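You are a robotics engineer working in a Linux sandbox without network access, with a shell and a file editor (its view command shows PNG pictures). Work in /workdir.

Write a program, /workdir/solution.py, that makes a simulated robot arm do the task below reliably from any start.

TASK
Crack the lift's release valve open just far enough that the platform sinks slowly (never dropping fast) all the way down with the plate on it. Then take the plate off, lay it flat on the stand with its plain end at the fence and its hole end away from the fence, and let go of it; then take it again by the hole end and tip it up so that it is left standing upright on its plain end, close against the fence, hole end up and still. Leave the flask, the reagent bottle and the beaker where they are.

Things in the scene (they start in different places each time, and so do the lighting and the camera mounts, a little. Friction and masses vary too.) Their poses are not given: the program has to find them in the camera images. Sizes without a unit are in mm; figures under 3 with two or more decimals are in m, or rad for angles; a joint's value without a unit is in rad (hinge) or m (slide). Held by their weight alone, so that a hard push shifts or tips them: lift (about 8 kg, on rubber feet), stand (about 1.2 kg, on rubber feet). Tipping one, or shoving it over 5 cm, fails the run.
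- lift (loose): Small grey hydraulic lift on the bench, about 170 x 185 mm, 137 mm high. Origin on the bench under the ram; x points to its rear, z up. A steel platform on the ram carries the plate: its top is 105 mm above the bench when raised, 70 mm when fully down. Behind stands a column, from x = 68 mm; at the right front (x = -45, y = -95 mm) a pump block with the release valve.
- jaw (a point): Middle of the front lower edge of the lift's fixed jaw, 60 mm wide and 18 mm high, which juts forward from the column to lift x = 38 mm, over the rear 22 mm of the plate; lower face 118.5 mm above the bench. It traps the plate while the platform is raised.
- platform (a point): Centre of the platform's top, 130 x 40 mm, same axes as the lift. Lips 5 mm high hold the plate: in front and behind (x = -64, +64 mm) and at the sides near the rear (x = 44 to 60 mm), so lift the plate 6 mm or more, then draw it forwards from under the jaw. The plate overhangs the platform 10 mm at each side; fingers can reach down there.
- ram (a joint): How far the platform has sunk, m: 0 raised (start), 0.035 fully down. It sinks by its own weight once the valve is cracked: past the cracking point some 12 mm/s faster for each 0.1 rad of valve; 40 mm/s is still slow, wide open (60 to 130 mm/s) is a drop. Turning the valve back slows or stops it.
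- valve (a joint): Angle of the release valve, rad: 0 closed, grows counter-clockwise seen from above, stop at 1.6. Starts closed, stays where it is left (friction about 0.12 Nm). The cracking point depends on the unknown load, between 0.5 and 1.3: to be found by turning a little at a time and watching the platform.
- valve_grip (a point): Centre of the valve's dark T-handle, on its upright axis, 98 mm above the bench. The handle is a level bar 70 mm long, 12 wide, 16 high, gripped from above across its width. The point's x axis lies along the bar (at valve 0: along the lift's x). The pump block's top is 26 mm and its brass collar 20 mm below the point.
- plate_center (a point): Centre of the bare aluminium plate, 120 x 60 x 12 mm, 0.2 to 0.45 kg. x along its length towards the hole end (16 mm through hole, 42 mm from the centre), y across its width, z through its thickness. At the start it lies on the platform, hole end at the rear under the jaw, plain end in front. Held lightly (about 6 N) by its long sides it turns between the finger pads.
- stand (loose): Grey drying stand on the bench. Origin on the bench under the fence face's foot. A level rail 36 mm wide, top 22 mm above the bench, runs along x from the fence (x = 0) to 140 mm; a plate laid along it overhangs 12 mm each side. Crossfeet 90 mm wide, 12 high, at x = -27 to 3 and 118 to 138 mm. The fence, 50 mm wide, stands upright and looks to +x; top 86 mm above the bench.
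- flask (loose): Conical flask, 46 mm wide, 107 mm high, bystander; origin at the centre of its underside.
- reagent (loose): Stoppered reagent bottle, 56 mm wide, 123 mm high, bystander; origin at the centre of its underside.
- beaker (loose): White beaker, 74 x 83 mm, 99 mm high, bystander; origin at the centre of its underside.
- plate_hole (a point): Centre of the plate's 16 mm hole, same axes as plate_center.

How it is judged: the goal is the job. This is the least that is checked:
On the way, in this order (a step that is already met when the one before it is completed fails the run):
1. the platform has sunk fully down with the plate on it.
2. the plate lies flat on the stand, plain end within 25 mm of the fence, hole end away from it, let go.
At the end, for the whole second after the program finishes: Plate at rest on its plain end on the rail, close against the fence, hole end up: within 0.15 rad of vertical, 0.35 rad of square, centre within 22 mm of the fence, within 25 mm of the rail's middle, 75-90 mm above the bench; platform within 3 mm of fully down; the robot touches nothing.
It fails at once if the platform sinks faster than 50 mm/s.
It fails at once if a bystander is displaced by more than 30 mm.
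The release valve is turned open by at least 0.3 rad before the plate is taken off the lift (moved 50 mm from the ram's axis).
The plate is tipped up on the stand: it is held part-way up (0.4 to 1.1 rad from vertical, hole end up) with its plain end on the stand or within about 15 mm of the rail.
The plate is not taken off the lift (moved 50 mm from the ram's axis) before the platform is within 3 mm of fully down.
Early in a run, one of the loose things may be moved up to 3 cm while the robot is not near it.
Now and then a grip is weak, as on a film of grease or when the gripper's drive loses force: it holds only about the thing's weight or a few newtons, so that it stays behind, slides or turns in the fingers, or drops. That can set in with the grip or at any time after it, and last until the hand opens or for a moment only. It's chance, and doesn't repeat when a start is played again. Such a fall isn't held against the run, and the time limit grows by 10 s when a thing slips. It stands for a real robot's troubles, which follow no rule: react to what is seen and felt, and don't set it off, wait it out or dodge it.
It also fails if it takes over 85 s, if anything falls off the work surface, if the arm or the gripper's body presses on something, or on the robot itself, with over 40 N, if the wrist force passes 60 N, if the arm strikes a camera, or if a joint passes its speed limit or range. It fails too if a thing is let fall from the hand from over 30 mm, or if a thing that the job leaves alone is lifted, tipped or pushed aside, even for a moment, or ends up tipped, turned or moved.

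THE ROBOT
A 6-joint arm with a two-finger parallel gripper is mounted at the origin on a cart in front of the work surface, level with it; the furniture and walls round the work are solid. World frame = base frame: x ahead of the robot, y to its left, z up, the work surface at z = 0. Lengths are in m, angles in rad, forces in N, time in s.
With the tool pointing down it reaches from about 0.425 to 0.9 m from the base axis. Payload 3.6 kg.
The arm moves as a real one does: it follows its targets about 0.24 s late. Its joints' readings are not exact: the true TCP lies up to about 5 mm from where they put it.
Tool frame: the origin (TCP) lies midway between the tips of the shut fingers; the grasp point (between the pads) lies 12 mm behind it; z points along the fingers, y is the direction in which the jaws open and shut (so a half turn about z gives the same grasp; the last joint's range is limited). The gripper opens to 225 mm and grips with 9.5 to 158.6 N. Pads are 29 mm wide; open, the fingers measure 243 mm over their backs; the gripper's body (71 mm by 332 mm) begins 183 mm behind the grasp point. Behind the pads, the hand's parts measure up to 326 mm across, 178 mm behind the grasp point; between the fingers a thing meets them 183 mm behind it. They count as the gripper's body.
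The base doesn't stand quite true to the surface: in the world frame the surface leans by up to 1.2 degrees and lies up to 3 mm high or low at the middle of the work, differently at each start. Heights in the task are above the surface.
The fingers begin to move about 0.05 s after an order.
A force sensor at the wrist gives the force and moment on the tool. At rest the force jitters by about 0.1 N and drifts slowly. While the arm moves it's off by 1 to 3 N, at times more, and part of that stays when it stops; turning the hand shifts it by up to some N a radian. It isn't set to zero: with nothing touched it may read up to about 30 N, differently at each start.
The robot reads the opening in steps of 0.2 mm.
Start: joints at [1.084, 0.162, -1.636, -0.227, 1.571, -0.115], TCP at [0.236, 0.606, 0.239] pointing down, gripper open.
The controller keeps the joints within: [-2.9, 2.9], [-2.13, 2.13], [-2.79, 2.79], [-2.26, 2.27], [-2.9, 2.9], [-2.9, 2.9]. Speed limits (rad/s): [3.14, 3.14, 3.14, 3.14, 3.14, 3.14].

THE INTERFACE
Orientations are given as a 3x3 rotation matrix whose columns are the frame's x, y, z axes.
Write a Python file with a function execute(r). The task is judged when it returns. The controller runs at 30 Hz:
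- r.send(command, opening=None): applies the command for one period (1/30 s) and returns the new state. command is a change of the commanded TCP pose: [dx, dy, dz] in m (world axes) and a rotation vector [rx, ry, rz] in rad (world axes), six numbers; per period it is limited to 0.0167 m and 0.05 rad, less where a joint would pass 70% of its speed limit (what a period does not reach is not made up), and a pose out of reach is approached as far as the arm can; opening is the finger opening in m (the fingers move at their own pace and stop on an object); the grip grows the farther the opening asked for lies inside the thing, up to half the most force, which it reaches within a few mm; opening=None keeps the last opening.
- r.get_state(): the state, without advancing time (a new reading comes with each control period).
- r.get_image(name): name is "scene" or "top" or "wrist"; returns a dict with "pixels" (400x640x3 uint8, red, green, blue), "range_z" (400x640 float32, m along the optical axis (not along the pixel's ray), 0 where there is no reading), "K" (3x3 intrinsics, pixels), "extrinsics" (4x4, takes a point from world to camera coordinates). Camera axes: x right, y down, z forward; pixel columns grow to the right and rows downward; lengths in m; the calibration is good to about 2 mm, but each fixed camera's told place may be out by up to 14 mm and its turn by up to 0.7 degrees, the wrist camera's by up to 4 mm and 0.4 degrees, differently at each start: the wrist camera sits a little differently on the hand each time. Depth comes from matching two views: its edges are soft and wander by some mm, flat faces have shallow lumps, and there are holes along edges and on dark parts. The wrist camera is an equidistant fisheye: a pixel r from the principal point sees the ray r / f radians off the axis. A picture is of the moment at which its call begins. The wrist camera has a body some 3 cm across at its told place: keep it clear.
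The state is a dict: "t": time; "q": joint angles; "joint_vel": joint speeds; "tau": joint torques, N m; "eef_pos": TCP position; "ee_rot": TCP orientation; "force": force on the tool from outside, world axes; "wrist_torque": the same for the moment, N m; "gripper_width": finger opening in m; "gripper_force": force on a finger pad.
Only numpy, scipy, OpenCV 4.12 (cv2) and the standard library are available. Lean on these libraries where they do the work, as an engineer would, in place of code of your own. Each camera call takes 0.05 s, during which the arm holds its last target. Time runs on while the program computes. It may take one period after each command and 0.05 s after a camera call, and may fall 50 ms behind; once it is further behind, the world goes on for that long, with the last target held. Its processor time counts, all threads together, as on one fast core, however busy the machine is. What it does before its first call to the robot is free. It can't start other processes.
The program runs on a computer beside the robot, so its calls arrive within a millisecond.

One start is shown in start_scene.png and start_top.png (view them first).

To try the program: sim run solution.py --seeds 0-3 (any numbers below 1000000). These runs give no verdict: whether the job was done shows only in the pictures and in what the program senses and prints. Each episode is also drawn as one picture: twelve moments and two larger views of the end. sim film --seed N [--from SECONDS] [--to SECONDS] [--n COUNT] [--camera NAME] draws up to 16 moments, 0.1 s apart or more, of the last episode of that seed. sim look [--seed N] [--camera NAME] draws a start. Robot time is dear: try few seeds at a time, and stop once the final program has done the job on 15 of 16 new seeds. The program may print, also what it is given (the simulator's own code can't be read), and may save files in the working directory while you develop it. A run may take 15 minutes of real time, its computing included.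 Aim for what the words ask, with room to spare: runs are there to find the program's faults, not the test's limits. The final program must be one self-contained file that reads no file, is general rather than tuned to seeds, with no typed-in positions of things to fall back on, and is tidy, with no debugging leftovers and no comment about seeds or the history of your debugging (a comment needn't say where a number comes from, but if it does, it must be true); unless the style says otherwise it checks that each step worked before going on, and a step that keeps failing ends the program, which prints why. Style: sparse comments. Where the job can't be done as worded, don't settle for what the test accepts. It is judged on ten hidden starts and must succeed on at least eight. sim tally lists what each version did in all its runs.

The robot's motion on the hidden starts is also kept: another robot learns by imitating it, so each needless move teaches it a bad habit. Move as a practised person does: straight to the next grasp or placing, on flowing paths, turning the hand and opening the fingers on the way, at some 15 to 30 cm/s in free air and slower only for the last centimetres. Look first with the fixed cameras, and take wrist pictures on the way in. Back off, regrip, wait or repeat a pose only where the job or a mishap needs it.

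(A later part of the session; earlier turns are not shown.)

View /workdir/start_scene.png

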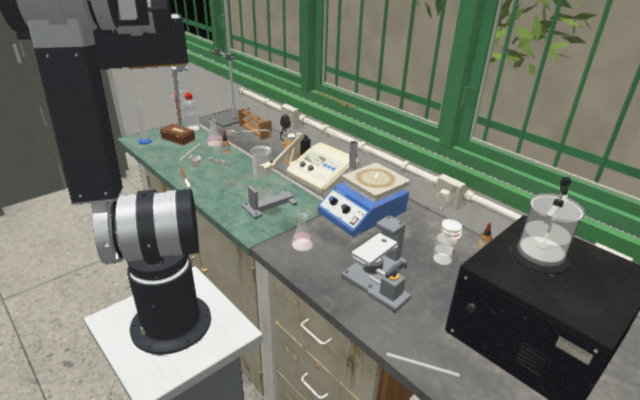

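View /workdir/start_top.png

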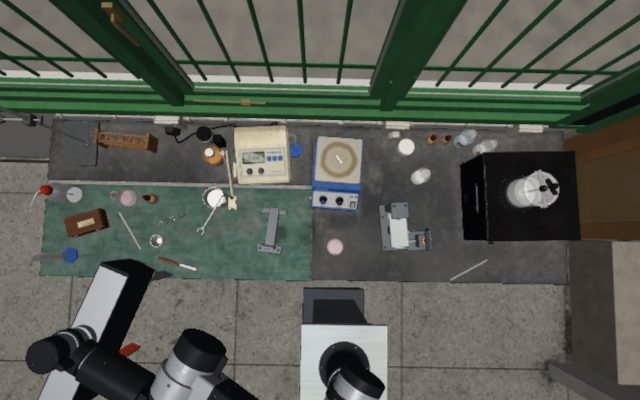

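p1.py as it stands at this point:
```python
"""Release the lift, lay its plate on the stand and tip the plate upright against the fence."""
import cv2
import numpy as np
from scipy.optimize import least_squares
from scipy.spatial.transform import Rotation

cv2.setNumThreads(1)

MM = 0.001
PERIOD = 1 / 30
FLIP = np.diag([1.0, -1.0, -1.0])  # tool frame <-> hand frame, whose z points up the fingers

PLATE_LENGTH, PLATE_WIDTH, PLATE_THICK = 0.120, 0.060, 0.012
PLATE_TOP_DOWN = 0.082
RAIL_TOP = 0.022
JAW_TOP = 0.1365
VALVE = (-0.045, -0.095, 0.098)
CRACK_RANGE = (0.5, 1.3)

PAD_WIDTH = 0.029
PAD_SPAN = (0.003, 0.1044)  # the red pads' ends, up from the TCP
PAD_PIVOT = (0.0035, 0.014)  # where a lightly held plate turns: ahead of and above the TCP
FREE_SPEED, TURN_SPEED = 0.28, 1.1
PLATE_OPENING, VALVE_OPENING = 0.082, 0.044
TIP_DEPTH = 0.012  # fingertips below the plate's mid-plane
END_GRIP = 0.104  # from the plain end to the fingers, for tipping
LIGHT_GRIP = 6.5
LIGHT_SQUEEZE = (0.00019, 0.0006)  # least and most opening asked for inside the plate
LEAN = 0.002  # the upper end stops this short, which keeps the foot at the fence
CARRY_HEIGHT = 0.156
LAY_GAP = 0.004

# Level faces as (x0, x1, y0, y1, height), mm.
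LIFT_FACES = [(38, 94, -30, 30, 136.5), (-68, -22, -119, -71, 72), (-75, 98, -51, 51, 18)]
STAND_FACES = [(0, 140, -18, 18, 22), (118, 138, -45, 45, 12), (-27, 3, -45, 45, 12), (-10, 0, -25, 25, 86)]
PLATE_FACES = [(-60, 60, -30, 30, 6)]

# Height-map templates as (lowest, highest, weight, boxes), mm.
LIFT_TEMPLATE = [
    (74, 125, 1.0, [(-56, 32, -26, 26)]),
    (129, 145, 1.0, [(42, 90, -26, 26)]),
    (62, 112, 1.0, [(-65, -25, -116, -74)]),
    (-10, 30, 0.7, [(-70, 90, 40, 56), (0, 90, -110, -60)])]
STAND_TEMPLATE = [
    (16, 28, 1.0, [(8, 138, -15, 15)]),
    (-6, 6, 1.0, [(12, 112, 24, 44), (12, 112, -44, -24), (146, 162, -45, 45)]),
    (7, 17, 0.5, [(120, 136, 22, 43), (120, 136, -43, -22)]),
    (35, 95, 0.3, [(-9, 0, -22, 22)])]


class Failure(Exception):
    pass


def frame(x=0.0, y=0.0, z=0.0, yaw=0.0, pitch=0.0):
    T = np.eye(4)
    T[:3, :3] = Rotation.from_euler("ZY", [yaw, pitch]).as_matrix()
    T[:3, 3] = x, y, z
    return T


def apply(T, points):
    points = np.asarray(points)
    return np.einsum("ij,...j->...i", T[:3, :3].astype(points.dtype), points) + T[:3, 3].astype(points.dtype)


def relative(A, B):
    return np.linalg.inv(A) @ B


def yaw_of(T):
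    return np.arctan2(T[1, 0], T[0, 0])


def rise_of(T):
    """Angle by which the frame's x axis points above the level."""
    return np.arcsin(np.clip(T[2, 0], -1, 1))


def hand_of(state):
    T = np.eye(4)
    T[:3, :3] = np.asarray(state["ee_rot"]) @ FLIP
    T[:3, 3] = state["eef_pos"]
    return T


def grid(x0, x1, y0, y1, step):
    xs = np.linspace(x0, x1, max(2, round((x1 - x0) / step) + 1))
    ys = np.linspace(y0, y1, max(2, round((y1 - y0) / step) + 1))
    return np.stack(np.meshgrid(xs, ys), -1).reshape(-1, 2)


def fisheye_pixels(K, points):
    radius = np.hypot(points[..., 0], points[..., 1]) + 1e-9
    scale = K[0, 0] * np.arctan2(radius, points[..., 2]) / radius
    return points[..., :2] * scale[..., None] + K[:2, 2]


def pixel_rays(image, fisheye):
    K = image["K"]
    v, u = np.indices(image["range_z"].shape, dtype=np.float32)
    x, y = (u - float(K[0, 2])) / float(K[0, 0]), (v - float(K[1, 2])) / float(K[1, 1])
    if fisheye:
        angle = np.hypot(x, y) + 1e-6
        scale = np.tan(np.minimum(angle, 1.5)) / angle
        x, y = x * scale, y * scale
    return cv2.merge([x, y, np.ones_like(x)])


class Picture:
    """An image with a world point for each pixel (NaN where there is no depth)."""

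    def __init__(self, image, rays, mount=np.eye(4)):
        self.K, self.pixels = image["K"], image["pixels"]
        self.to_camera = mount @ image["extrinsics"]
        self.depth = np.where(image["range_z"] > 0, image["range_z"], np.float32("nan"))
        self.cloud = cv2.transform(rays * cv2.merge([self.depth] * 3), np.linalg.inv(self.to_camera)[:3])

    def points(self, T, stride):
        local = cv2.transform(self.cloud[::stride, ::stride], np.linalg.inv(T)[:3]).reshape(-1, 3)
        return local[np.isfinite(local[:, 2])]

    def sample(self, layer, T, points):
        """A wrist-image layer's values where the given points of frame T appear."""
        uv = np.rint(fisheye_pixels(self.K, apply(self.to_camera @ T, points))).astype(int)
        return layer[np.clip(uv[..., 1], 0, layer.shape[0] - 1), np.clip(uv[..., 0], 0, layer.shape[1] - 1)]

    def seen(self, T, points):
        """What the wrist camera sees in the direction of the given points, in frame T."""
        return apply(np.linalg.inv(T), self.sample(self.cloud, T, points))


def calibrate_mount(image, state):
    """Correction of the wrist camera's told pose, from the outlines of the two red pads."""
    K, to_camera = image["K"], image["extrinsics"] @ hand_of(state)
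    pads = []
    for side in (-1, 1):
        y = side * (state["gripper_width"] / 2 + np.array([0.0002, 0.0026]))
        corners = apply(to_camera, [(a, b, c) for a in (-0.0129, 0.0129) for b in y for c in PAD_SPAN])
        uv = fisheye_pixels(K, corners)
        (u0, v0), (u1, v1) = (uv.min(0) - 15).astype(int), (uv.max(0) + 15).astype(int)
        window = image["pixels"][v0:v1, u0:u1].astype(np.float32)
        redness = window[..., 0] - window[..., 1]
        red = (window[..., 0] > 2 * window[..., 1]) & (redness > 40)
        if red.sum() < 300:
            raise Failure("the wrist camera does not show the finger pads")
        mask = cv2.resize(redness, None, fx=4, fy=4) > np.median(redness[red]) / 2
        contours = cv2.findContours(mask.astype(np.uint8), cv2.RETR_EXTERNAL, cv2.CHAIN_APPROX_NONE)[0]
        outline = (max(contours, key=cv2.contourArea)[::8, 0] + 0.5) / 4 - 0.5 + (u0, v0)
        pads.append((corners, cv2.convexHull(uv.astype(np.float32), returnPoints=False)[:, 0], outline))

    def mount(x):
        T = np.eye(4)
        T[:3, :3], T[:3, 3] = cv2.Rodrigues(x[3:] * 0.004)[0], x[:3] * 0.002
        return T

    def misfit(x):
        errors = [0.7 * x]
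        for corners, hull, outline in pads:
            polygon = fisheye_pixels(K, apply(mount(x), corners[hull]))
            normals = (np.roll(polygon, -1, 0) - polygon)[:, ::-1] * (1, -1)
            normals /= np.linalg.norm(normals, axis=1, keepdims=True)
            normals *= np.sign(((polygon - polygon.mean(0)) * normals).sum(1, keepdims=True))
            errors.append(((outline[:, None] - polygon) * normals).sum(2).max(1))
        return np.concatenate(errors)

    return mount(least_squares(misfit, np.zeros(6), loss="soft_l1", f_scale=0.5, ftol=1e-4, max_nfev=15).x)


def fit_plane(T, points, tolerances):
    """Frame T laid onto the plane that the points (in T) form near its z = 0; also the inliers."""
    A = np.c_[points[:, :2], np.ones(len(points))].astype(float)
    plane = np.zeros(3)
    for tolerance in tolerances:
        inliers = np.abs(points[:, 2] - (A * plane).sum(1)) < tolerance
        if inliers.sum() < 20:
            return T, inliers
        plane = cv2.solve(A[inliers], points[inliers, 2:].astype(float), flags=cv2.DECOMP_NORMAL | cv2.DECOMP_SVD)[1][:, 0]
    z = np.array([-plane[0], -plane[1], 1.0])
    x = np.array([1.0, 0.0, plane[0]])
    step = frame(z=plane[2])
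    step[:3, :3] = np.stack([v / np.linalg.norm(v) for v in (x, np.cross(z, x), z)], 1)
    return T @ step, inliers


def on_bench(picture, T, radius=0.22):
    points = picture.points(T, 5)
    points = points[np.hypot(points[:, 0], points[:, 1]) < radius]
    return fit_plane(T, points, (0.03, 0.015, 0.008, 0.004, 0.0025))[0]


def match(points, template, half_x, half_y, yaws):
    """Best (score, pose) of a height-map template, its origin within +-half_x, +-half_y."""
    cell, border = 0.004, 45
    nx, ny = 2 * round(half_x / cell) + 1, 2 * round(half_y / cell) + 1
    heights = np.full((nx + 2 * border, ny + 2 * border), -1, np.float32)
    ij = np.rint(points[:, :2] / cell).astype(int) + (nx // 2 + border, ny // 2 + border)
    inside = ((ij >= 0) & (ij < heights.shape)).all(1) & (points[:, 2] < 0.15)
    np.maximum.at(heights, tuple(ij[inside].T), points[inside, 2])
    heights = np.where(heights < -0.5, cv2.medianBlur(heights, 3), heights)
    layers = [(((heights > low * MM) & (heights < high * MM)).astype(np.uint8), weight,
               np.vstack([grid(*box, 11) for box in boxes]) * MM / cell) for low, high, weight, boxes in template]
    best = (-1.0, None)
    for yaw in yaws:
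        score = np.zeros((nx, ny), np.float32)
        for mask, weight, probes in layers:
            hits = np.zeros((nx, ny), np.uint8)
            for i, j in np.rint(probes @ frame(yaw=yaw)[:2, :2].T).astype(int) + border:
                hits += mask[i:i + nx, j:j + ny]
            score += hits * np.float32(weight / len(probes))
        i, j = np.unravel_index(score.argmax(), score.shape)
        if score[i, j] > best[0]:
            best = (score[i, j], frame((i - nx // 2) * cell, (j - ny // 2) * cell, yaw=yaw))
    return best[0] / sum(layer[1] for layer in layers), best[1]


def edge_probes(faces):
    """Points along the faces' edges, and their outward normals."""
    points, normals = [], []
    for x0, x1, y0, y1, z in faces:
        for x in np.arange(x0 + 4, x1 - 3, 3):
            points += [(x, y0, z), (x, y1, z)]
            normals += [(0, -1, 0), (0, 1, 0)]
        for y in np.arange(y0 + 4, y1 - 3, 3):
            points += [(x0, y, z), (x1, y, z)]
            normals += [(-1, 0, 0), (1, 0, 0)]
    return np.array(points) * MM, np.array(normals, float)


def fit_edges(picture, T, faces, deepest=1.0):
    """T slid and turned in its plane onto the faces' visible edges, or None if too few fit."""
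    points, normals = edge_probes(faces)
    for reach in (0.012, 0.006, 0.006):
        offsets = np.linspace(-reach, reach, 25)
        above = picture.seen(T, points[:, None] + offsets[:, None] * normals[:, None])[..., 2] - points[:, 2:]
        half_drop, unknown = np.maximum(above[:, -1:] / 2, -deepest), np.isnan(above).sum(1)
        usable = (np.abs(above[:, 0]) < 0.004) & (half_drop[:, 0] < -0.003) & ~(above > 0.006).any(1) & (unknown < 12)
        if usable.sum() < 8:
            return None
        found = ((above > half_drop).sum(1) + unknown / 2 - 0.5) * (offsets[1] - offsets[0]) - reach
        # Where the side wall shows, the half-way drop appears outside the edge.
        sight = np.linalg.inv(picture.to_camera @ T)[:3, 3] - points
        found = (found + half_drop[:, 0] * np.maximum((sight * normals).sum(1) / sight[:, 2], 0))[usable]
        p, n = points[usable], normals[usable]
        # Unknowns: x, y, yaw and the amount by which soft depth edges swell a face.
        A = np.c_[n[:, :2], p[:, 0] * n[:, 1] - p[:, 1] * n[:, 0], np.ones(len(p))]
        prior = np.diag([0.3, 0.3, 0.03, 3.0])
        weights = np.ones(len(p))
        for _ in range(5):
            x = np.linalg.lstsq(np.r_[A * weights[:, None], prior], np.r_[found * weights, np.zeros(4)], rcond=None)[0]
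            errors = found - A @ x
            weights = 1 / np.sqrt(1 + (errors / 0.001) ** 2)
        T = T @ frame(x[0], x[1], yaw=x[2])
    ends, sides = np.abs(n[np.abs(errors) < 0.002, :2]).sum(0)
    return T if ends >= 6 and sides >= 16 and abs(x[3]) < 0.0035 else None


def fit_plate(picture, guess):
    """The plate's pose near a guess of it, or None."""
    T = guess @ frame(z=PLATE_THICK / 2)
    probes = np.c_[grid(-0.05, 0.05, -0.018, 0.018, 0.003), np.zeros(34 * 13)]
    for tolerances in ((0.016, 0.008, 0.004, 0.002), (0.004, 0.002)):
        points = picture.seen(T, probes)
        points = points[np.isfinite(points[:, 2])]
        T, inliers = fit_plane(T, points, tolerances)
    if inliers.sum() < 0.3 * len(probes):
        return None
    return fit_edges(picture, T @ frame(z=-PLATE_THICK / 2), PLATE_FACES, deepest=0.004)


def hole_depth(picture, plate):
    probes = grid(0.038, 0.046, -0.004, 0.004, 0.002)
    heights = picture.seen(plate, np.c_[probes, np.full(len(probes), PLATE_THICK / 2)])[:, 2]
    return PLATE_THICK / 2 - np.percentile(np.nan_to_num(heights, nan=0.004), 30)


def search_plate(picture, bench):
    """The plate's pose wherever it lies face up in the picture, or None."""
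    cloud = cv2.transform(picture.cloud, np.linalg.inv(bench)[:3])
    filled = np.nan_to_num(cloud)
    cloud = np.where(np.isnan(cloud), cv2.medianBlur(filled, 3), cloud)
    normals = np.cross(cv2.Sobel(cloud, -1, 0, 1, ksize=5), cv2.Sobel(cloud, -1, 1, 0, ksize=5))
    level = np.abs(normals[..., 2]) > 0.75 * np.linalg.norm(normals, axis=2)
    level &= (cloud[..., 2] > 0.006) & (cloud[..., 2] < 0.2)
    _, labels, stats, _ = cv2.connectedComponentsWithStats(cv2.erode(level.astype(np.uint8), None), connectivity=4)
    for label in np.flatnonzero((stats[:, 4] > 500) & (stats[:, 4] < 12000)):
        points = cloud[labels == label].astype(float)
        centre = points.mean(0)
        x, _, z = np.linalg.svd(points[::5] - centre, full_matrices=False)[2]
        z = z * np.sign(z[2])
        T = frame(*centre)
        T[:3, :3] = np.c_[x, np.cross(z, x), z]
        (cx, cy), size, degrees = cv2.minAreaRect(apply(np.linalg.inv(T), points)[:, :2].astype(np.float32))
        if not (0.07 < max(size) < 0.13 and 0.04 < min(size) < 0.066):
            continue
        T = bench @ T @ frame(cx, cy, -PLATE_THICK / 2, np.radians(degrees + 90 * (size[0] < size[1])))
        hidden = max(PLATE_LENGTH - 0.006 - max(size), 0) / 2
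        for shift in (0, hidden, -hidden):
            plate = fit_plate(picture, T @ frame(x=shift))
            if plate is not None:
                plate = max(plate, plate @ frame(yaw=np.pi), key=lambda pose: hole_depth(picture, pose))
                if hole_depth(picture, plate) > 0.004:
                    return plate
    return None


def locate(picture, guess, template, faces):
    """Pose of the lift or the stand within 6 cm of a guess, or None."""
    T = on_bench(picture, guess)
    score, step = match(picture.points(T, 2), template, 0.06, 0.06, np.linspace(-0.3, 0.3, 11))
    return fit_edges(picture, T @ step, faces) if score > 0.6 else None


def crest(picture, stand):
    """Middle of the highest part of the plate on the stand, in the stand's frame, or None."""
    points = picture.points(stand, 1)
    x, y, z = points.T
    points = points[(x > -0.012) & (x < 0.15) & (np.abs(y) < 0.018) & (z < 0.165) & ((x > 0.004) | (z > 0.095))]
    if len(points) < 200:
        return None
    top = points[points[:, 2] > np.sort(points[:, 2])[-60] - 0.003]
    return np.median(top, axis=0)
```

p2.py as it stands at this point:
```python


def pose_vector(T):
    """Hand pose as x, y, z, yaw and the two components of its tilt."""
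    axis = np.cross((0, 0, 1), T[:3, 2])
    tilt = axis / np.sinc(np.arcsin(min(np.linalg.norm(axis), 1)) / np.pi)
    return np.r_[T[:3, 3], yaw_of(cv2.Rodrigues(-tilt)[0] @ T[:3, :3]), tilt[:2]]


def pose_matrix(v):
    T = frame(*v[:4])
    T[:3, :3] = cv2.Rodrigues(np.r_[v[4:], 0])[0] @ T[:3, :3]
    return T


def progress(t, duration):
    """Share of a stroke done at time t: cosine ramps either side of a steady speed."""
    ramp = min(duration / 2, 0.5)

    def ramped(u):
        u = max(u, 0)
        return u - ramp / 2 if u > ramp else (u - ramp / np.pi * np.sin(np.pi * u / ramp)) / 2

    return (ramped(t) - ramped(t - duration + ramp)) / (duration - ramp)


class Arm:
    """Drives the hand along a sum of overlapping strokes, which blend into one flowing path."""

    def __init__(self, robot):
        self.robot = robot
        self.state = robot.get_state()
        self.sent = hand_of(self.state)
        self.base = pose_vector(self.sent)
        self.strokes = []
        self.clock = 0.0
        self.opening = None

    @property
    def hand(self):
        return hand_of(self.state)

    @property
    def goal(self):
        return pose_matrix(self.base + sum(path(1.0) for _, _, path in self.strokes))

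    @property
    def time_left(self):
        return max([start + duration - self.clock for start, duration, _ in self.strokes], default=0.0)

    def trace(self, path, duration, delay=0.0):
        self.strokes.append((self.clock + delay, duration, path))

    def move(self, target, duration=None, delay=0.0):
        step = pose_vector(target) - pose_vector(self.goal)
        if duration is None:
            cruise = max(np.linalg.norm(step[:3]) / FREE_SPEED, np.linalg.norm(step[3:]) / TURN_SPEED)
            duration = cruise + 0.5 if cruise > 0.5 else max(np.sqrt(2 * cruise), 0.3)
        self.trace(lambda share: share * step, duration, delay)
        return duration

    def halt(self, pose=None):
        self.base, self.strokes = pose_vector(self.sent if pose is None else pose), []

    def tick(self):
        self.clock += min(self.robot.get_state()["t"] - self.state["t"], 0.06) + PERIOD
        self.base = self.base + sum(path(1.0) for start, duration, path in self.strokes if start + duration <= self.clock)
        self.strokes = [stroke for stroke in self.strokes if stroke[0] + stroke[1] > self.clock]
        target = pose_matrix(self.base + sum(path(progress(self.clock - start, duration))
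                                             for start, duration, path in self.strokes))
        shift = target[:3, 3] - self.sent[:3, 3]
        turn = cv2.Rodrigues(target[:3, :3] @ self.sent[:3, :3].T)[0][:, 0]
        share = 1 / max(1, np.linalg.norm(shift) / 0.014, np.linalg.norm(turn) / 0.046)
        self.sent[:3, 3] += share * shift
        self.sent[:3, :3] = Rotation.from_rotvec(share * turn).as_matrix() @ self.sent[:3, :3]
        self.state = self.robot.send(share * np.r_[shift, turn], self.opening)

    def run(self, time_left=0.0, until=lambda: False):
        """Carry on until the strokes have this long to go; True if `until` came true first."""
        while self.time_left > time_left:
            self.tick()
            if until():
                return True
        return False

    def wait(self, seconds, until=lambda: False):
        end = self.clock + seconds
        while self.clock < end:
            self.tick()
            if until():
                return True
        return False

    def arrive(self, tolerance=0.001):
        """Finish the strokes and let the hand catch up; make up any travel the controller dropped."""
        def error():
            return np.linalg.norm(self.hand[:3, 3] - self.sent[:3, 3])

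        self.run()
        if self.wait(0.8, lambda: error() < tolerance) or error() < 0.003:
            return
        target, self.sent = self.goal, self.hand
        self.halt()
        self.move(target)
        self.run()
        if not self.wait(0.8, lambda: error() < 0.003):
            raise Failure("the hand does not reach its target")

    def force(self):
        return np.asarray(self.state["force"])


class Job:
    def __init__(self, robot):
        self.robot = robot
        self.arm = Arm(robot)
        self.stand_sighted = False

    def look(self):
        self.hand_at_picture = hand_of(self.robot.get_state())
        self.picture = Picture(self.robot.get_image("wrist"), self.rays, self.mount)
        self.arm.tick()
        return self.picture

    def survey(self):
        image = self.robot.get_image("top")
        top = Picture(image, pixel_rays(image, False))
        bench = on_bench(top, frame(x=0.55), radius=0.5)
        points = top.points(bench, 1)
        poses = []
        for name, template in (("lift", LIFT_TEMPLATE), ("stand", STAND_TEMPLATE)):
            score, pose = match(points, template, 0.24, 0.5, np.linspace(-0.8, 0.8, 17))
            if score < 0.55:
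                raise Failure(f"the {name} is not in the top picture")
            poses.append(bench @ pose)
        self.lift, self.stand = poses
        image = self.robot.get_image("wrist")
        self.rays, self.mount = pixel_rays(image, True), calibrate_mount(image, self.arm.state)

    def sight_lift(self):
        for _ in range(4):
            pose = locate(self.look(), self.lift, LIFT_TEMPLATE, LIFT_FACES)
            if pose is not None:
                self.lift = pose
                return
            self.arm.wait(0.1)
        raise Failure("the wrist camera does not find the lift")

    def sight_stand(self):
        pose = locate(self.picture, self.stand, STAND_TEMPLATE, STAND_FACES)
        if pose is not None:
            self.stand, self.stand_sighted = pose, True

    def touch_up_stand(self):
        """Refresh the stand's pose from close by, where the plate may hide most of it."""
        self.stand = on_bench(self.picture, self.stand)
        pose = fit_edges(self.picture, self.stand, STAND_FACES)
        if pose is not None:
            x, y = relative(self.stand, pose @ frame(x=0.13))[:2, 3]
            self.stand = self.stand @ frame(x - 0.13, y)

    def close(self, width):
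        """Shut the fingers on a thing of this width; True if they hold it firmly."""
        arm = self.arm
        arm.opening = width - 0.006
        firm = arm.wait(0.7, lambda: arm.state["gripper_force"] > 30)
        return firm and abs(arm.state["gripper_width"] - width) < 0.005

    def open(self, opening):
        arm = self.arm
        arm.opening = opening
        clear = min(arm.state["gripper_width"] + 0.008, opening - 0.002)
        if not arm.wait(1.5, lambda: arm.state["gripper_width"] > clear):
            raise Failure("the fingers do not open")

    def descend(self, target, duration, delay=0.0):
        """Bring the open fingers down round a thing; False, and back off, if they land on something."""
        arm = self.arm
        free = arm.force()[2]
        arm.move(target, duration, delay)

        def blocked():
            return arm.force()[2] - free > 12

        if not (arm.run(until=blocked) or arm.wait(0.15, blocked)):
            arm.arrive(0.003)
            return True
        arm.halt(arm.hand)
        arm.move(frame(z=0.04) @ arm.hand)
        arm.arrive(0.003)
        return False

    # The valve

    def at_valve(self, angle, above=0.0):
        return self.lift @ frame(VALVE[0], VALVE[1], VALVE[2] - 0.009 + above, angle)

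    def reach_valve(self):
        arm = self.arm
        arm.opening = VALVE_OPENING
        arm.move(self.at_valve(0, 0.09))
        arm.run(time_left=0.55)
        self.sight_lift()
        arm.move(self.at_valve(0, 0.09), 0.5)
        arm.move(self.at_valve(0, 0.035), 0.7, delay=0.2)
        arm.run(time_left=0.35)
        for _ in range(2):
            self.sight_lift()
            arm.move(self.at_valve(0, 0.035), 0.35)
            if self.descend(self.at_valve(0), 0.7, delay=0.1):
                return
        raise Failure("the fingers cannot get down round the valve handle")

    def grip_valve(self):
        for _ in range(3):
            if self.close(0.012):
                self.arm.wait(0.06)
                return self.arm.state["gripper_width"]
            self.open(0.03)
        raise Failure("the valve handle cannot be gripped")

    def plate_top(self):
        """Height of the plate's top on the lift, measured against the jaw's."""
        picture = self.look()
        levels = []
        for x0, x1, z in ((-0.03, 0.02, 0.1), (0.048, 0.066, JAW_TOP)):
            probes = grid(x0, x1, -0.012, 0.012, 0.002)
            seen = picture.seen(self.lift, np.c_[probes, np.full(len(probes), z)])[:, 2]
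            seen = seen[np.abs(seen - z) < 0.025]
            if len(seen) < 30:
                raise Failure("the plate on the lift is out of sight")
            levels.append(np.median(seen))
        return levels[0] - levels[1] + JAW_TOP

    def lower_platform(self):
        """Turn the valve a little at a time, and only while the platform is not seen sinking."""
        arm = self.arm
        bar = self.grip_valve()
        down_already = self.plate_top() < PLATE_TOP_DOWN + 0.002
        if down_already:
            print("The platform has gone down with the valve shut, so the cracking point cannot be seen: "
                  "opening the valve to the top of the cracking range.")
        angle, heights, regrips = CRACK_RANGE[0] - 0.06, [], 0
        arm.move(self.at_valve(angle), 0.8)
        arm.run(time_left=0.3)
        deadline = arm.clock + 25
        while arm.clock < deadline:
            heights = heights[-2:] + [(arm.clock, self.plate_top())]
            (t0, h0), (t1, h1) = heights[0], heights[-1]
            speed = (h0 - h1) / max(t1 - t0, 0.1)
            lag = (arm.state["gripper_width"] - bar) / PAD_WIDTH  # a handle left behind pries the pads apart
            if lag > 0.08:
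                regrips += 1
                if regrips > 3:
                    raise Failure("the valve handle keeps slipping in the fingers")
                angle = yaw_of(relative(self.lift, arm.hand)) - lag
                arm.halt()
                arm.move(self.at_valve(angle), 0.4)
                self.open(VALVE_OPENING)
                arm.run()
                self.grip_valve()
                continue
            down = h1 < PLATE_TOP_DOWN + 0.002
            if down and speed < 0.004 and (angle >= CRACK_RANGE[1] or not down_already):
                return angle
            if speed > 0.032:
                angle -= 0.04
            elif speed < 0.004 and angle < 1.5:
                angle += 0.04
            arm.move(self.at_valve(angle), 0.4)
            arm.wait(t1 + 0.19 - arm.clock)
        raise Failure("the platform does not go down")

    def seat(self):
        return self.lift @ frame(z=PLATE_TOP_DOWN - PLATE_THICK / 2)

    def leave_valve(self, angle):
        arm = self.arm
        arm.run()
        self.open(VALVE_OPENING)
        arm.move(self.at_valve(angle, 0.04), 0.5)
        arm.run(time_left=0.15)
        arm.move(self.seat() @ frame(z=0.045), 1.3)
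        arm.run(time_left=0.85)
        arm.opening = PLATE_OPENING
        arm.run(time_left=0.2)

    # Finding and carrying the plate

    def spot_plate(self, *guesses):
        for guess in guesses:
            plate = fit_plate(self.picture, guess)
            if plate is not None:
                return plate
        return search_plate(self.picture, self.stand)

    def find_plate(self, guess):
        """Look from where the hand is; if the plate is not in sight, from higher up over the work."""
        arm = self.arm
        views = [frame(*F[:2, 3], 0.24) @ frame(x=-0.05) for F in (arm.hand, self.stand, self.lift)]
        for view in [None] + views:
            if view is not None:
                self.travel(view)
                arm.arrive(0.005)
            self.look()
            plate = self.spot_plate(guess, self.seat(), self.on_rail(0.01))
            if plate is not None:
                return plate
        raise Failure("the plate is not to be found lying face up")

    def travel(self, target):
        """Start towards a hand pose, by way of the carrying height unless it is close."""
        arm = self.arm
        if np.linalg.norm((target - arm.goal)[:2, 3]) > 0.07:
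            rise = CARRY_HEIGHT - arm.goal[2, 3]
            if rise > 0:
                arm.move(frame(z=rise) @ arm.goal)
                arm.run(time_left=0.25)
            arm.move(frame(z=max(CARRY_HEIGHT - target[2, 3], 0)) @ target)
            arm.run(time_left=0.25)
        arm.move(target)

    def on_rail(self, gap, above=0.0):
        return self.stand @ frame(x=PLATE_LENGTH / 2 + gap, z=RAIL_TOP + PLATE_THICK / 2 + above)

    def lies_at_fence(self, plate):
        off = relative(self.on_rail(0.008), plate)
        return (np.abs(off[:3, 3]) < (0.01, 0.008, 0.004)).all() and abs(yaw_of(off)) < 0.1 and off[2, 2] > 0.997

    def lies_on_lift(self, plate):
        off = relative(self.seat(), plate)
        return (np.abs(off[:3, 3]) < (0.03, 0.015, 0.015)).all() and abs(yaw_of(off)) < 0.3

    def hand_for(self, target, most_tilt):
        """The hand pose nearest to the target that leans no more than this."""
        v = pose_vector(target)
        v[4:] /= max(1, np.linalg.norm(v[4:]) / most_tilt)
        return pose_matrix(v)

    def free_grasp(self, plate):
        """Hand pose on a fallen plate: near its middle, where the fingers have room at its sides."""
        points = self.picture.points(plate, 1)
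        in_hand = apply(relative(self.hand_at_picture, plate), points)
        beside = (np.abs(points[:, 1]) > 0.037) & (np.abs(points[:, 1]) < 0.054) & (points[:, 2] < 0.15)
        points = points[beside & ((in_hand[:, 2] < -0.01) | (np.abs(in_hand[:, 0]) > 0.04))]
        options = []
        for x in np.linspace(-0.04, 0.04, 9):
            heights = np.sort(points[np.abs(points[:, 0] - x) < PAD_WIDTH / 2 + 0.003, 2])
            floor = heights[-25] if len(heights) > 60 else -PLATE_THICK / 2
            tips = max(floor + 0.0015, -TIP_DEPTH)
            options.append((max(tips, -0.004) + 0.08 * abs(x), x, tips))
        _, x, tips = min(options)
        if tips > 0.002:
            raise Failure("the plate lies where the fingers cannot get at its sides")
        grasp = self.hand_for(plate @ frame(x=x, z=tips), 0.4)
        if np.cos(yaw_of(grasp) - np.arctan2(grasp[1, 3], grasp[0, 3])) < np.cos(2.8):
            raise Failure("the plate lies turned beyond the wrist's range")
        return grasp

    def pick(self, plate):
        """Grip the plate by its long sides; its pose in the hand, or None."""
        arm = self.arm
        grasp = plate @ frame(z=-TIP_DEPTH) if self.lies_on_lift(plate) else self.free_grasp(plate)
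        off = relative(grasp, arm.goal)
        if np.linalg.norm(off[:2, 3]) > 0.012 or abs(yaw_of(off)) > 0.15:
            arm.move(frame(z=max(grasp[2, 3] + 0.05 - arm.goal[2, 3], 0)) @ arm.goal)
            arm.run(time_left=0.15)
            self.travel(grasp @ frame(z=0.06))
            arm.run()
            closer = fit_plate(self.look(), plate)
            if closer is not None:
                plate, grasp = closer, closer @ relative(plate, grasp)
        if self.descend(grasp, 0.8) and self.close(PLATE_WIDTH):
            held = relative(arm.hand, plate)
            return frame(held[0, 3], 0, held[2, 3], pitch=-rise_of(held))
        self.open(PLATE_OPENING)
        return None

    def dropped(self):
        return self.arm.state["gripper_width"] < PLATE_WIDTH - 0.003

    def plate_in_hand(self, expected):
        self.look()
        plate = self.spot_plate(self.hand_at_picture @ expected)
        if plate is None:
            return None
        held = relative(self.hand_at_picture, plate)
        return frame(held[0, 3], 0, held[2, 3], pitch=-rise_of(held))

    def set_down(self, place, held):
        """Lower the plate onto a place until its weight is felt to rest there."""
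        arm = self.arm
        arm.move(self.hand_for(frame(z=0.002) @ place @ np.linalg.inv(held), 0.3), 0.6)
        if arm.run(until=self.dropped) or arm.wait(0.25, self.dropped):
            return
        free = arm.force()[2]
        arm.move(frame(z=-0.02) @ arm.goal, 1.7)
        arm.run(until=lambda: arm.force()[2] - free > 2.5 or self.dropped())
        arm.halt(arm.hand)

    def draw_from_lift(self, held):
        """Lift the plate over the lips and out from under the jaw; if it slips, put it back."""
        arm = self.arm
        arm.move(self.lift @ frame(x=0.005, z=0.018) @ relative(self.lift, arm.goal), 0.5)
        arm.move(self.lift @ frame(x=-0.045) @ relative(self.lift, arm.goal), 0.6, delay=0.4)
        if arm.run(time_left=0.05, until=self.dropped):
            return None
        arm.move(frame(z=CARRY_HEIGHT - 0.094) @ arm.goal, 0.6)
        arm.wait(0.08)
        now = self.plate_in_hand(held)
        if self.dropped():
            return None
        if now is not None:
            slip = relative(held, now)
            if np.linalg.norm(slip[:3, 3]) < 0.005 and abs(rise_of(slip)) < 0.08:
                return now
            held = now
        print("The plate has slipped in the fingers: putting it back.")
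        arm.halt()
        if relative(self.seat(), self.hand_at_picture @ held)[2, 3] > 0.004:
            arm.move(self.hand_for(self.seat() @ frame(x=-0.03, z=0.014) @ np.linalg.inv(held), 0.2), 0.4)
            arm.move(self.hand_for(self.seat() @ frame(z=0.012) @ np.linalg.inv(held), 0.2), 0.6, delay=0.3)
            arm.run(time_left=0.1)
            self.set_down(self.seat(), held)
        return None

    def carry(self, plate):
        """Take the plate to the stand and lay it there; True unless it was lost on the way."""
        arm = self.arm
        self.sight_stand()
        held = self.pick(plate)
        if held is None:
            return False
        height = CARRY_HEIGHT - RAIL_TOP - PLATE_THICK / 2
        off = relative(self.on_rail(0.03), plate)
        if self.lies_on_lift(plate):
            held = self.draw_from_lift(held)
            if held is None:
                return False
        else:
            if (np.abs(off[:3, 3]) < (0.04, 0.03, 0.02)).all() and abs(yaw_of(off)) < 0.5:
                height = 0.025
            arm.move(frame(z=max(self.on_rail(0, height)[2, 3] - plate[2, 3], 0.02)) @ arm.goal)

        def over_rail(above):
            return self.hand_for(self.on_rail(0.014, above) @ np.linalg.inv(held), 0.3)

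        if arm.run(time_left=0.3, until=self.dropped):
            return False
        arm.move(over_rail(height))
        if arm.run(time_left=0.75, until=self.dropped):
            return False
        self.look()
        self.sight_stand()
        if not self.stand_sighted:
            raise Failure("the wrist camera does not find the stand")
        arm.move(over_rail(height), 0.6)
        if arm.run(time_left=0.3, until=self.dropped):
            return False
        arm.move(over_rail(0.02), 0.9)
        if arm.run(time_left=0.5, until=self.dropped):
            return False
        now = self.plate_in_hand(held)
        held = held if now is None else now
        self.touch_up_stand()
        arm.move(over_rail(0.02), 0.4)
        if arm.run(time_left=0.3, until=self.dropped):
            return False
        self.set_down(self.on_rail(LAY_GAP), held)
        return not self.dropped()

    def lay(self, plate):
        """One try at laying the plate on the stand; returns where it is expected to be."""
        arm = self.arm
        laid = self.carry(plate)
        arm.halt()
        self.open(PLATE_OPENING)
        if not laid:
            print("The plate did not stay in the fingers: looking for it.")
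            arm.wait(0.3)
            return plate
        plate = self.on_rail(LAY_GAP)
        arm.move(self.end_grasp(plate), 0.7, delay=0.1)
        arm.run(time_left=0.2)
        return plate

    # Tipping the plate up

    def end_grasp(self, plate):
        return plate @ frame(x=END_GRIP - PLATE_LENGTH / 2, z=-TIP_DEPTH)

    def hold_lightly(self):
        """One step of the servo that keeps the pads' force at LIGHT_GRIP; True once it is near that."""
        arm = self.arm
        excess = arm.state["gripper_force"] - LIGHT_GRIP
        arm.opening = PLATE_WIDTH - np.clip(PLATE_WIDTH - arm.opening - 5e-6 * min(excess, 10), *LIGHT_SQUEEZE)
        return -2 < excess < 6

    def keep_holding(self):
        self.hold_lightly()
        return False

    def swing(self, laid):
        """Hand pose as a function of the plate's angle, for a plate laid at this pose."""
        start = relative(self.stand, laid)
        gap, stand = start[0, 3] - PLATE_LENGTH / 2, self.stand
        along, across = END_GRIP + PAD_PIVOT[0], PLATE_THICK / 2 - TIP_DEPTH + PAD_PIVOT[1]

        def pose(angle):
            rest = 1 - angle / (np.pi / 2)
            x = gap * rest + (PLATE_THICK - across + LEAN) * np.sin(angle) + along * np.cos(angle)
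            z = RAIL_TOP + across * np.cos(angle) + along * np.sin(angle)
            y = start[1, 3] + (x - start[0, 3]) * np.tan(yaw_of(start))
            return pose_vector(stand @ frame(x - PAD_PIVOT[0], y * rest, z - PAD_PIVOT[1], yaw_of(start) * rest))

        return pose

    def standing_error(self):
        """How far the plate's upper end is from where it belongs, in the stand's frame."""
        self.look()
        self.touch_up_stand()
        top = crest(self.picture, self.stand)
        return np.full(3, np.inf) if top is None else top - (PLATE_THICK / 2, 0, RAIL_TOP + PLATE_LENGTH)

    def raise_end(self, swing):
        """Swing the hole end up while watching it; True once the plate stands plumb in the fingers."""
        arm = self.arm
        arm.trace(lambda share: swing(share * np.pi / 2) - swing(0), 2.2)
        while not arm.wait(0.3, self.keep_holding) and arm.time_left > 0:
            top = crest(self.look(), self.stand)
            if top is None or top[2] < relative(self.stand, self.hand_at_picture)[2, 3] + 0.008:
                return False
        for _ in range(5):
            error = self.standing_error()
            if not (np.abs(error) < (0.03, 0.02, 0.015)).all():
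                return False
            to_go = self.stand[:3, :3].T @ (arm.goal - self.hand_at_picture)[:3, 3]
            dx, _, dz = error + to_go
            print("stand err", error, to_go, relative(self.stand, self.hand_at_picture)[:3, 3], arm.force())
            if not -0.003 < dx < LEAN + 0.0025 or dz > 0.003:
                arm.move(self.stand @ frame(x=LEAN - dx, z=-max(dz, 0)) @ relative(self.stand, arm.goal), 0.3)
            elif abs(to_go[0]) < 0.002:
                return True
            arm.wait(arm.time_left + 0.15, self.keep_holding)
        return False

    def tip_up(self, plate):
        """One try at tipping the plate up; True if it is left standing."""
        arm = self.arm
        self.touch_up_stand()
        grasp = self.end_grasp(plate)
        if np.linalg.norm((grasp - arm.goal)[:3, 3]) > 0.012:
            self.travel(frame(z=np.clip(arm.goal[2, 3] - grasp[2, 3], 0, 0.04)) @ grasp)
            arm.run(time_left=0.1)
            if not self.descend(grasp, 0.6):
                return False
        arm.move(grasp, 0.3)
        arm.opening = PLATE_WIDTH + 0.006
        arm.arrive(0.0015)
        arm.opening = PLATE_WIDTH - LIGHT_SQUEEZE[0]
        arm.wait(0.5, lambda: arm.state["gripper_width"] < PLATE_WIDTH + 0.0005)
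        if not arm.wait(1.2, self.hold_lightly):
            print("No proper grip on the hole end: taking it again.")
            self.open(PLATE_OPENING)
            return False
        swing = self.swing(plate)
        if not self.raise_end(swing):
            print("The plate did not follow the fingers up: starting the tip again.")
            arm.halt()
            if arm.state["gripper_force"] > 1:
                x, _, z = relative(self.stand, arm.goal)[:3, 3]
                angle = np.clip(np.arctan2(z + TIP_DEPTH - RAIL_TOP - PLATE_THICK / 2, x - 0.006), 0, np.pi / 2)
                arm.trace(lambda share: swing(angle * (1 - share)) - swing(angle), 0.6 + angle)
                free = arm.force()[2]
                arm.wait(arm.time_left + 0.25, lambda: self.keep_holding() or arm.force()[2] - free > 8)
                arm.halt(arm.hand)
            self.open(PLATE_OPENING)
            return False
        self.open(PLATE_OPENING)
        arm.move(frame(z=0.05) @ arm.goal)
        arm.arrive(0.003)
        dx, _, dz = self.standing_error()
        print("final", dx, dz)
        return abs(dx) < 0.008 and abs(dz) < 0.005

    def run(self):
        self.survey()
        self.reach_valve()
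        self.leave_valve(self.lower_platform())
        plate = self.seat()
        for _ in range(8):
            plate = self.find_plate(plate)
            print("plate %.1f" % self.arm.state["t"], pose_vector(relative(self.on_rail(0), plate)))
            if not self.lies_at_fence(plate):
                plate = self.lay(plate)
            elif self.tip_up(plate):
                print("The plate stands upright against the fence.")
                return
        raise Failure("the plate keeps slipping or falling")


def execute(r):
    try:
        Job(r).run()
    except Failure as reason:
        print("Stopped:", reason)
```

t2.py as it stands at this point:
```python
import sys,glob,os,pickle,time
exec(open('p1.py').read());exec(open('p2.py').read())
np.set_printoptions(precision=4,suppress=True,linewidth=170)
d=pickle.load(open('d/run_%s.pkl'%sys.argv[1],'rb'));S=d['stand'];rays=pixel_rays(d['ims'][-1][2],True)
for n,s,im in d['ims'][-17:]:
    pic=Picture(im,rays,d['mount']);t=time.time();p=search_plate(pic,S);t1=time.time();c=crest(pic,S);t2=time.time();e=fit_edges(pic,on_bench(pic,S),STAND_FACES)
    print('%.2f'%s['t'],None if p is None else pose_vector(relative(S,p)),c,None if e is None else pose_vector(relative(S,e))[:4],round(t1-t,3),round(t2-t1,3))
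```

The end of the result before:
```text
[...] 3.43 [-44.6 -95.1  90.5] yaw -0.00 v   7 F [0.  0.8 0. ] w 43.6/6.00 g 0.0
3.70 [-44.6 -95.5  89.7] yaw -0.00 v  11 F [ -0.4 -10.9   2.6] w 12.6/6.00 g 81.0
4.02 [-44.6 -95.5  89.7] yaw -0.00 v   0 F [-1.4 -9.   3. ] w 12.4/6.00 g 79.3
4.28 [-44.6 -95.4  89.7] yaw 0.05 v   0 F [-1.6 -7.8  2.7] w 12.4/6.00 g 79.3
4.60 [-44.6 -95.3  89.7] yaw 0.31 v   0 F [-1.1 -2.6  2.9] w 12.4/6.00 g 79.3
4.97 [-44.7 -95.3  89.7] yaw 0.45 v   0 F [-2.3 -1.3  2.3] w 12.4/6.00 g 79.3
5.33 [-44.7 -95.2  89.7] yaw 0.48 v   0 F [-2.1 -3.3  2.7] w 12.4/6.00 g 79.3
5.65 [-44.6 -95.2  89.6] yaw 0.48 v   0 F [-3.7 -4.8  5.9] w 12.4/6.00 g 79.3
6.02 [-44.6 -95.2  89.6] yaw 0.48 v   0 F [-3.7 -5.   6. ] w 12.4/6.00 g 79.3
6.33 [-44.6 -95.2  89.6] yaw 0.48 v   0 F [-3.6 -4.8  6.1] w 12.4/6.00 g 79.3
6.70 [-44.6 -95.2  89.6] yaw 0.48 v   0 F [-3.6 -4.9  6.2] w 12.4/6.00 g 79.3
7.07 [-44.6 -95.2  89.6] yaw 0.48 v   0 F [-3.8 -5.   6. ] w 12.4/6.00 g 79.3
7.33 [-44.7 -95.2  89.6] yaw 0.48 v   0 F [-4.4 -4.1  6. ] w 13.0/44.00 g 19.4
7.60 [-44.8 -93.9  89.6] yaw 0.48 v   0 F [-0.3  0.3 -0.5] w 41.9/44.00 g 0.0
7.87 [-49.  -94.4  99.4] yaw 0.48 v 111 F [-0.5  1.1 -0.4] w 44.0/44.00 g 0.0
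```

```bash
cd /workdir; python3 - <<'E'
s=open('p1.py').read()
s=s.replace('''    return fit_edges(picture, T @ frame(z=-PLATE_THICK / 2), PLATE_FACES, deepest=0.004)
''','''    T = fit_edges(picture, T @ frame(z=-PLATE_THICK / 2), PLATE_FACES, deepest=0.004)
    if T is None:
        return None
    # The rail and the platform are narrower: the view passes them within the plate's outline.
    probes = grid(-0.056, 0.056, -0.027, 0.027, 0.002)
    heights = picture.seen(T, np.c_[probes, np.full(len(probes), PLATE_THICK / 2)])[:, 2]
    global DBG; DBG=(heights < 0).sum() / max((heights < 0.01).sum(),1)
    return T if (heights < 0).sum() < 0.12 * (heights < 0.01).sum() else None
''')
open('p1.py','w').write(s)
s=open('p2.py').read()
a=s.index("    def lower_platform(");b=s.index("            lag = (arm.state")
s=s[:a]+'''    def lower_platform(self):
        """Turn the valve a little at a time until the platform is seen to answer, then hold it there."""
        arm = self.arm
        bar = self.grip_valve()
        heights = [(arm.clock, self.plate_top())]
        angle = CRACK_RANGE[0] - 0.06
        arm.move(self.at_valve(angle), 0.8)
        arm.run(time_left=0.3)
        creep, cracked, regrips = None, False, 0
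        deadline = arm.clock + 25
        while arm.clock < deadline:
            heights = heights[-2:] + [(arm.clock, self.plate_top())]
            (t0, h0), (t1, h1) = heights[0], heights[-1]
            speed = (h0 - h1) / (t1 - t0)
            if creep is None:
                creep = max(speed, 0)  # sinking short of the cracking range is not the valve's doing
            answering = speed > creep + 0.004
            cracked |= answering
'''+s[b:]
a=s.index("            down = h1 < PLATE");b=s.index("            arm.move(self.at_valve(angle), 0.4)\n            arm.wait(t1")
s=s[:a]+'''            down = h1 < PLATE_TOP_DOWN + 0.002
            if down and speed < 0.004 and (cracked or angle >= CRACK_RANGE[1]):
                if not cracked:
                    print("The platform went down without the valve, so the cracking point could not be seen: "
                          "the valve was opened to the top of the cracking range.")
                return angle
            if speed > 0.034:
                angle -= 0.04
            elif not answering and not (down and cracked) and angle < 1.5:
                angle += 0.04
'''+s[b:]
s=s.replace('''    def plate_in_hand(''','''    def losing_grip(self):
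        return self.arm.state["gripper_force"] < FIRM_GRIP

    def plate_in_hand(''')
s=s.replace('arm.state["gripper_force"] > 30)','arm.state["gripper_force"] > FIRM_GRIP)')
a=s.index("        if arm.run(time_left=0.05, until=self.dropped)");b=s.index("    def carry(")
s=s[:a]+'''        now = None
        if not arm.run(time_left=0.05, until=self.losing_grip):
            arm.move(frame(z=CARRY_HEIGHT - 0.094) @ arm.goal, 0.6)
            arm.wait(0.08)
            now = self.plate_in_hand(held)
            if now is not None and not self.losing_grip():
                slip = relative(held, now)
                if np.linalg.norm(slip[:3, 3]) < 0.005 and abs(rise_of(slip)) < 0.08:
                    return now
        arm.halt(arm.hand)
        if arm.wait(0.2, self.dropped):
            return None
        now = self.plate_in_hand(held)
        held = held if now is None else now
        x, _, z = relative(self.seat(), self.hand_at_picture @ held)[:3, 3]
        if z > 0.006:
            arm.move(self.hand_for(self.seat() @ frame(x=x, z=0.012) @ np.linalg.inv(held), 0.2), 0.4)
            arm.move(self.hand_for(self.seat() @ frame(z=0.012) @ np.linalg.inv(held), 0.2), 0.6, delay=0.2)
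            if not arm.run(time_left=0.1, until=self.dropped):
                self.set_down(self.seat(), held)
        return None

'''+s[b:]
s=s.replace("        now = None\n        if not arm.run(time_left=0.05","        if not arm.run(time_left=0.05")
s=s.replace("The plate did not stay in the fingers: looking for it.","The plate slipped or was not gripped: taking it again.")
open('p2.py','w').write(s)
s=open('p1.py').read()
s=s.replace("LIGHT_GRIP = 6.5\n","FIRM_GRIP, LIGHT_GRIP = 30.0, 6.5\n")
open('p1.py','w').write(s)
E
cat > t3.py <<'E'
import sys,glob,os,pickle,time
exec(open('p1.py').read());exec(open('p2.py').read())
np.set_printoptions(precision=3,suppress=True,linewidth=170)
for tag in sys.argv[1:]:
  d=pickle.load(open('d/run_%s.pkl'%tag,'rb'));S=d['stand'];rays=pixel_rays(d['ims'][-1][2],True)
  for n,s,im in d['ims'][-22:]:
    pic=Picture(im,rays,d['mount']);o=[]
    for g in (d['lift']@frame(z=.076),S@frame(x=.07,z=.028),hand_of(s)@frame(z=.012),None):
        DBG=-1;p=search_plate(pic,S) if g is None else fit_plate(pic,g);o.append('%s %.2f'%(p is not None,DBG))
    print('%.2f'%s['t'],o,None if p is None else pose_vector(relative(S,p)))
E
python3 t3.py 8302 6862 2705
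```

```text
8.62 ['True 0.01', 'False -1.00', 'False -1.00', 'True 0.01'] [ 0.121 -0.512  0.078 -0.048  0.002 -0.003]
8.83 ['True 0.01', 'False -1.00', 'False -1.00', 'True 0.01'] [ 0.121 -0.513  0.078 -0.042 -0.003 -0.007]
9.05 ['True 0.01', 'False -1.00', 'False -1.00', 'True 0.02'] [ 0.121 -0.513  0.078 -0.047 -0.002 -0.004]
9.27 ['True 0.02', 'False -1.00', 'False -1.00', 'True 0.02'] [ 0.121 -0.513  0.078 -0.043 -0.003 -0.007]
9.48 ['True 0.02', 'False -1.00', 'False -1.00', 'True 0.02'] [ 0.121 -0.513  0.078 -0.041 -0.    -0.005]
9.70 ['True 0.02', 'False -1.00', 'False -1.00', 'True 0.02'] [ 0.121 -0.513  0.078 -0.042  0.009 -0.006]
9.92 ['True 0.02', 'False -1.00', 'False -1.00', 'True 0.02'] [ 0.121 -0.513  0.078 -0.043  0.006 -0.007]
10.13 ['True 0.02', 'False -1.00', 'False -1.00', 'True 0.02'] [ 0.121 -0.513  0.078 -0.042  0.001 -0.006]
10.35 ['True 0.02', 'False -1.00', 'False -1.00', 'True 0.02'] [ 0.121 -0.513  0.078 -0.044  0.001 -0.005]
10.57 ['True 0.02', 'False -1.00', 'False -1.00', 'True 0.02'] [ 0.122 -0.513  0.078 -0.041 -0.    -0.005]
10.78 ['True 0.02', 'False -1.00', 'False -1.00', 'True 0.02'] [ 0.121 -0.513  0.078 -0.047 -0.    -0.008]
12.73 ['True 0.00', 'False -1.00', 'False -1.00', 'False 0.00'] None
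15.22 ['False -1.00', 'False -1.00', 'True 0.04', 'True 0.03'] [ 0.091 -0.51   0.097 -0.037  0.006 -0.006]
16.93 ['False 0.29', 'False 0.43', 'True 0.03', 'True 0.03'] [ 0.074 -0.229  0.155 -0.042 -0.004  0.005]
18.02 ['False 0.36', 'False -1.00', 'False -1.00', 'True 0.03'] [ 0.078 -0.121  0.006  0.071  0.006  0.   ]
21.20 ['False 0.32', 'False 0.32', 'False -1.00', 'True 0.02'] [ 0.081 -0.117  0.008  0.078 -0.001 -0.   ]
23.52 ['False 0.30', 'False -1.00', 'False 0.35', 'True 0.02'] [ 0.081 -0.117  0.008  0.066 -0.004 -0.003]
25.83 ['False 0.29', 'False -1.00', 'False 0.35', 'True 0.02'] [ 0.08  -0.116  0.008  0.06  -0.007 -0.004]
28.15 ['False 0.28', 'False -1.00', 'False 0.35', 'True 0.02'] [ 0.08  -0.118  0.008  0.057 -0.008 -0.002]
30.70 ['False 0.29', 'False -1.00', 'False 0.35', 'True 0.02'] [ 0.081 -0.117  0.008  0.067  0.    -0.003]
33.08 ['False 0.30', 'False -1.00', 'False 0.34', 'True 0.02'] [ 0.08  -0.117  0.008  0.069 -0.005 -0.003]
35.50 ['False 0.31', 'False -1.00', 'False 0.35', 'True 0.02'] [ 0.08  -0.117  0.008  0.062  0.001 -0.005]
5.03 ['False -1.00', 'False 0.45', 'False -1.00', 'False 0.01'] None
5.25 ['False -1.00', 'False 0.44', 'False -1.00', 'False 0.00'] None
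5.47 ['False -1.00', 'False 0.43', 'False -1.00', 'False 0.01'] None
5.68 ['True 0.01', 'False 0.43', 'False -1.00', 'False 0.01'] None
5.90 ['True 0.01', 'False 0.45', 'False -1.00', 'False 0.00'] None
6.12 ['True 0.00', 'False 0.47', 'False -1.00', 'False 0.01'] None
6.33 ['True 0.00', 'False 0.44', 'False -1.00', 'False 0.00'] None
6.55 ['True 0.01', 'False 0.46', 'False -1.00', 'False 0.01'] None
6.77 ['True 0.01', 'False 0.46', 'False -1.00', 'False 0.01'] None
6.98 ['True 0.01', 'False 0.46', 'False -1.00', 'False 0.01'] None
8.93 ['True 0.00', 'False 0.41', 'False -1.00', 'False 0.00'] None
11.45 ['False -1.00', 'False 0.44', 'True 0.03', 'True 0.03'] [-0.037  0.48   0.091  0.018 -0.006  0.004]
13.27 ['False 0.31', 'False 0.42', 'True 0.04', 'True 0.03'] [ 0.023  0.179  0.153 -0.026  0.004  0.007]
14.15 ['False -1.00', 'False -1.00', 'True 0.03', 'True 0.03'] [ 0.072 -0.014  0.139 -0.045  0.004  0.005]
15.00 ['False -1.00', 'False 0.42', 'False -1.00', 'True 0.04'] [ 0.079 -0.096  0.006 -0.218 -0.001  0.   ]
15.65 ['False -1.00', 'False 0.42', 'False -1.00', 'True 0.04'] [ 0.079 -0.096  0.006 -0.218  0.006 -0.004]
18.07 ['False -1.00', 'False 0.41', 'False 0.40', 'True 0.04'] [ 0.079 -0.096  0.006 -0.218 -0.001  0.002]
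20.38 ['False -1.00', 'False 0.41', 'False 0.41', 'True 0.04'] [ 0.078 -0.096  0.006 -0.218  0.    -0.   ]
22.70 ['False -1.00', 'False 0.41', 'False 0.41', 'True 0.04'] [ 0.078 -0.096  0.006 -0.216 -0.002  0.   ]
25.02 ['False -1.00', 'False 0.42', 'False 0.42', 'True 0.04'] [ 0.078 -0.096  0.006 -0.218 -0.001 -0.001]
27.33 ['False -1.00', 'False 0.42', 'False 0.42', 'True 0.03'] [ 0.078 -0.097  0.006 -0.208  0.005 -0.002]
29.65 ['False -1.00', 'False 0.35', 'False 0.41', 'True 0.03'] [ 0.079 -0.096  0.006 -0.212  0.002 -0.001]
7.97 ['True 0.02', 'False -1.00', 'False -1.00', 'True 0.02'] [-0.17   0.485  0.074  0.103 -0.007  0.001]
8.18 ['True 0.02', 'False -1.00', 'False -1.00', 'True 0.02'] [-0.17   0.485  0.074  0.1   -0.004  0.002]
8.40 ['True 0.02', 'False -1.00', 'False -1.00', 'True 0.02'] [-0.17   0.485  0.074  0.1   -0.004  0.001]
8.62 ['True 0.03', 'False -1.00', 'False -1.00', 'True 0.02'] [-0.17   0.485  0.074  0.103 -0.003  0.001]
8.83 ['True 0.02', 'False -1.00', 'False -1.00', 'True 0.02'] [-0.17   0.485  0.074  0.099 -0.003  0.003]
9.05 ['True 0.03', 'False -1.00', 'False -1.00', 'True 0.03'] [-0.171  0.485  0.074  0.103 -0.005 -0.   ]
11.00 ['True 0.00', 'False -1.00', 'False -1.00', 'False 0.00'] None
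13.52 ['True 0.03', 'False -1.00', 'False -1.00', 'True 0.02'] [-0.181  0.485  0.077  0.123 -0.005  0.048]
14.10 ['False -1.00', 'False -1.00', 'False -1.00', 'True 0.04'] [-0.186  0.484  0.077  0.101 -0.014  0.049]
14.95 ['False -1.00', 'False -1.00', 'False -1.00', 'True 0.03'] [-0.186  0.484  0.077  0.104 -0.012  0.049]
17.43 ['False -1.00', 'False -1.00', 'True 0.04', 'True 0.03'] [-0.216  0.482  0.096  0.103 -0.004  0.049]
19.35 ['False -1.00', 'False 0.42', 'True 0.03', 'True 0.03'] [-0.032  0.21   0.163  0.037  0.004  0.017]
20.20 ['False -1.00', 'False -1.00', 'True 0.03', 'True 0.03'] [ 0.069  0.013  0.15  -0.001  0.001  0.   ]
22.62 ['False -1.00', 'True 0.03', 'True 0.03', 'True 0.03'] [ 0.066  0.001  0.029 -0.005 -0.002 -0.   ]
23.67 ['False -1.00', 'True 0.04', 'False -1.00', 'True 0.04'] [ 0.066  0.001  0.029 -0.002  0.001  0.002]
24.05 ['False -1.00', 'True 0.04', 'False -1.00', 'True 0.04'] [ 0.064  0.002  0.041 -0.013 -0.008 -0.144]
24.43 ['False -1.00', 'False -1.00', 'False -1.00', 'True 0.03'] [ 0.058  0.003  0.069  0.001 -0.004 -0.364]
24.82 ['False -1.00', 'False 0.43', 'False -1.00', 'False -1.00'] None
25.20 ['False -1.00', 'False 0.41', 'False -1.00', 'False -1.00'] None
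25.58 ['False -1.00', 'False 0.42', 'False -1.00', 'False -1.00'] None
25.83 ['False -1.00', 'False 0.41', 'False -1.00', 'False -1.00'] None
26.95 ['False -1.00', 'False 0.41', 'False -1.00', 'False -1.00'] None
```

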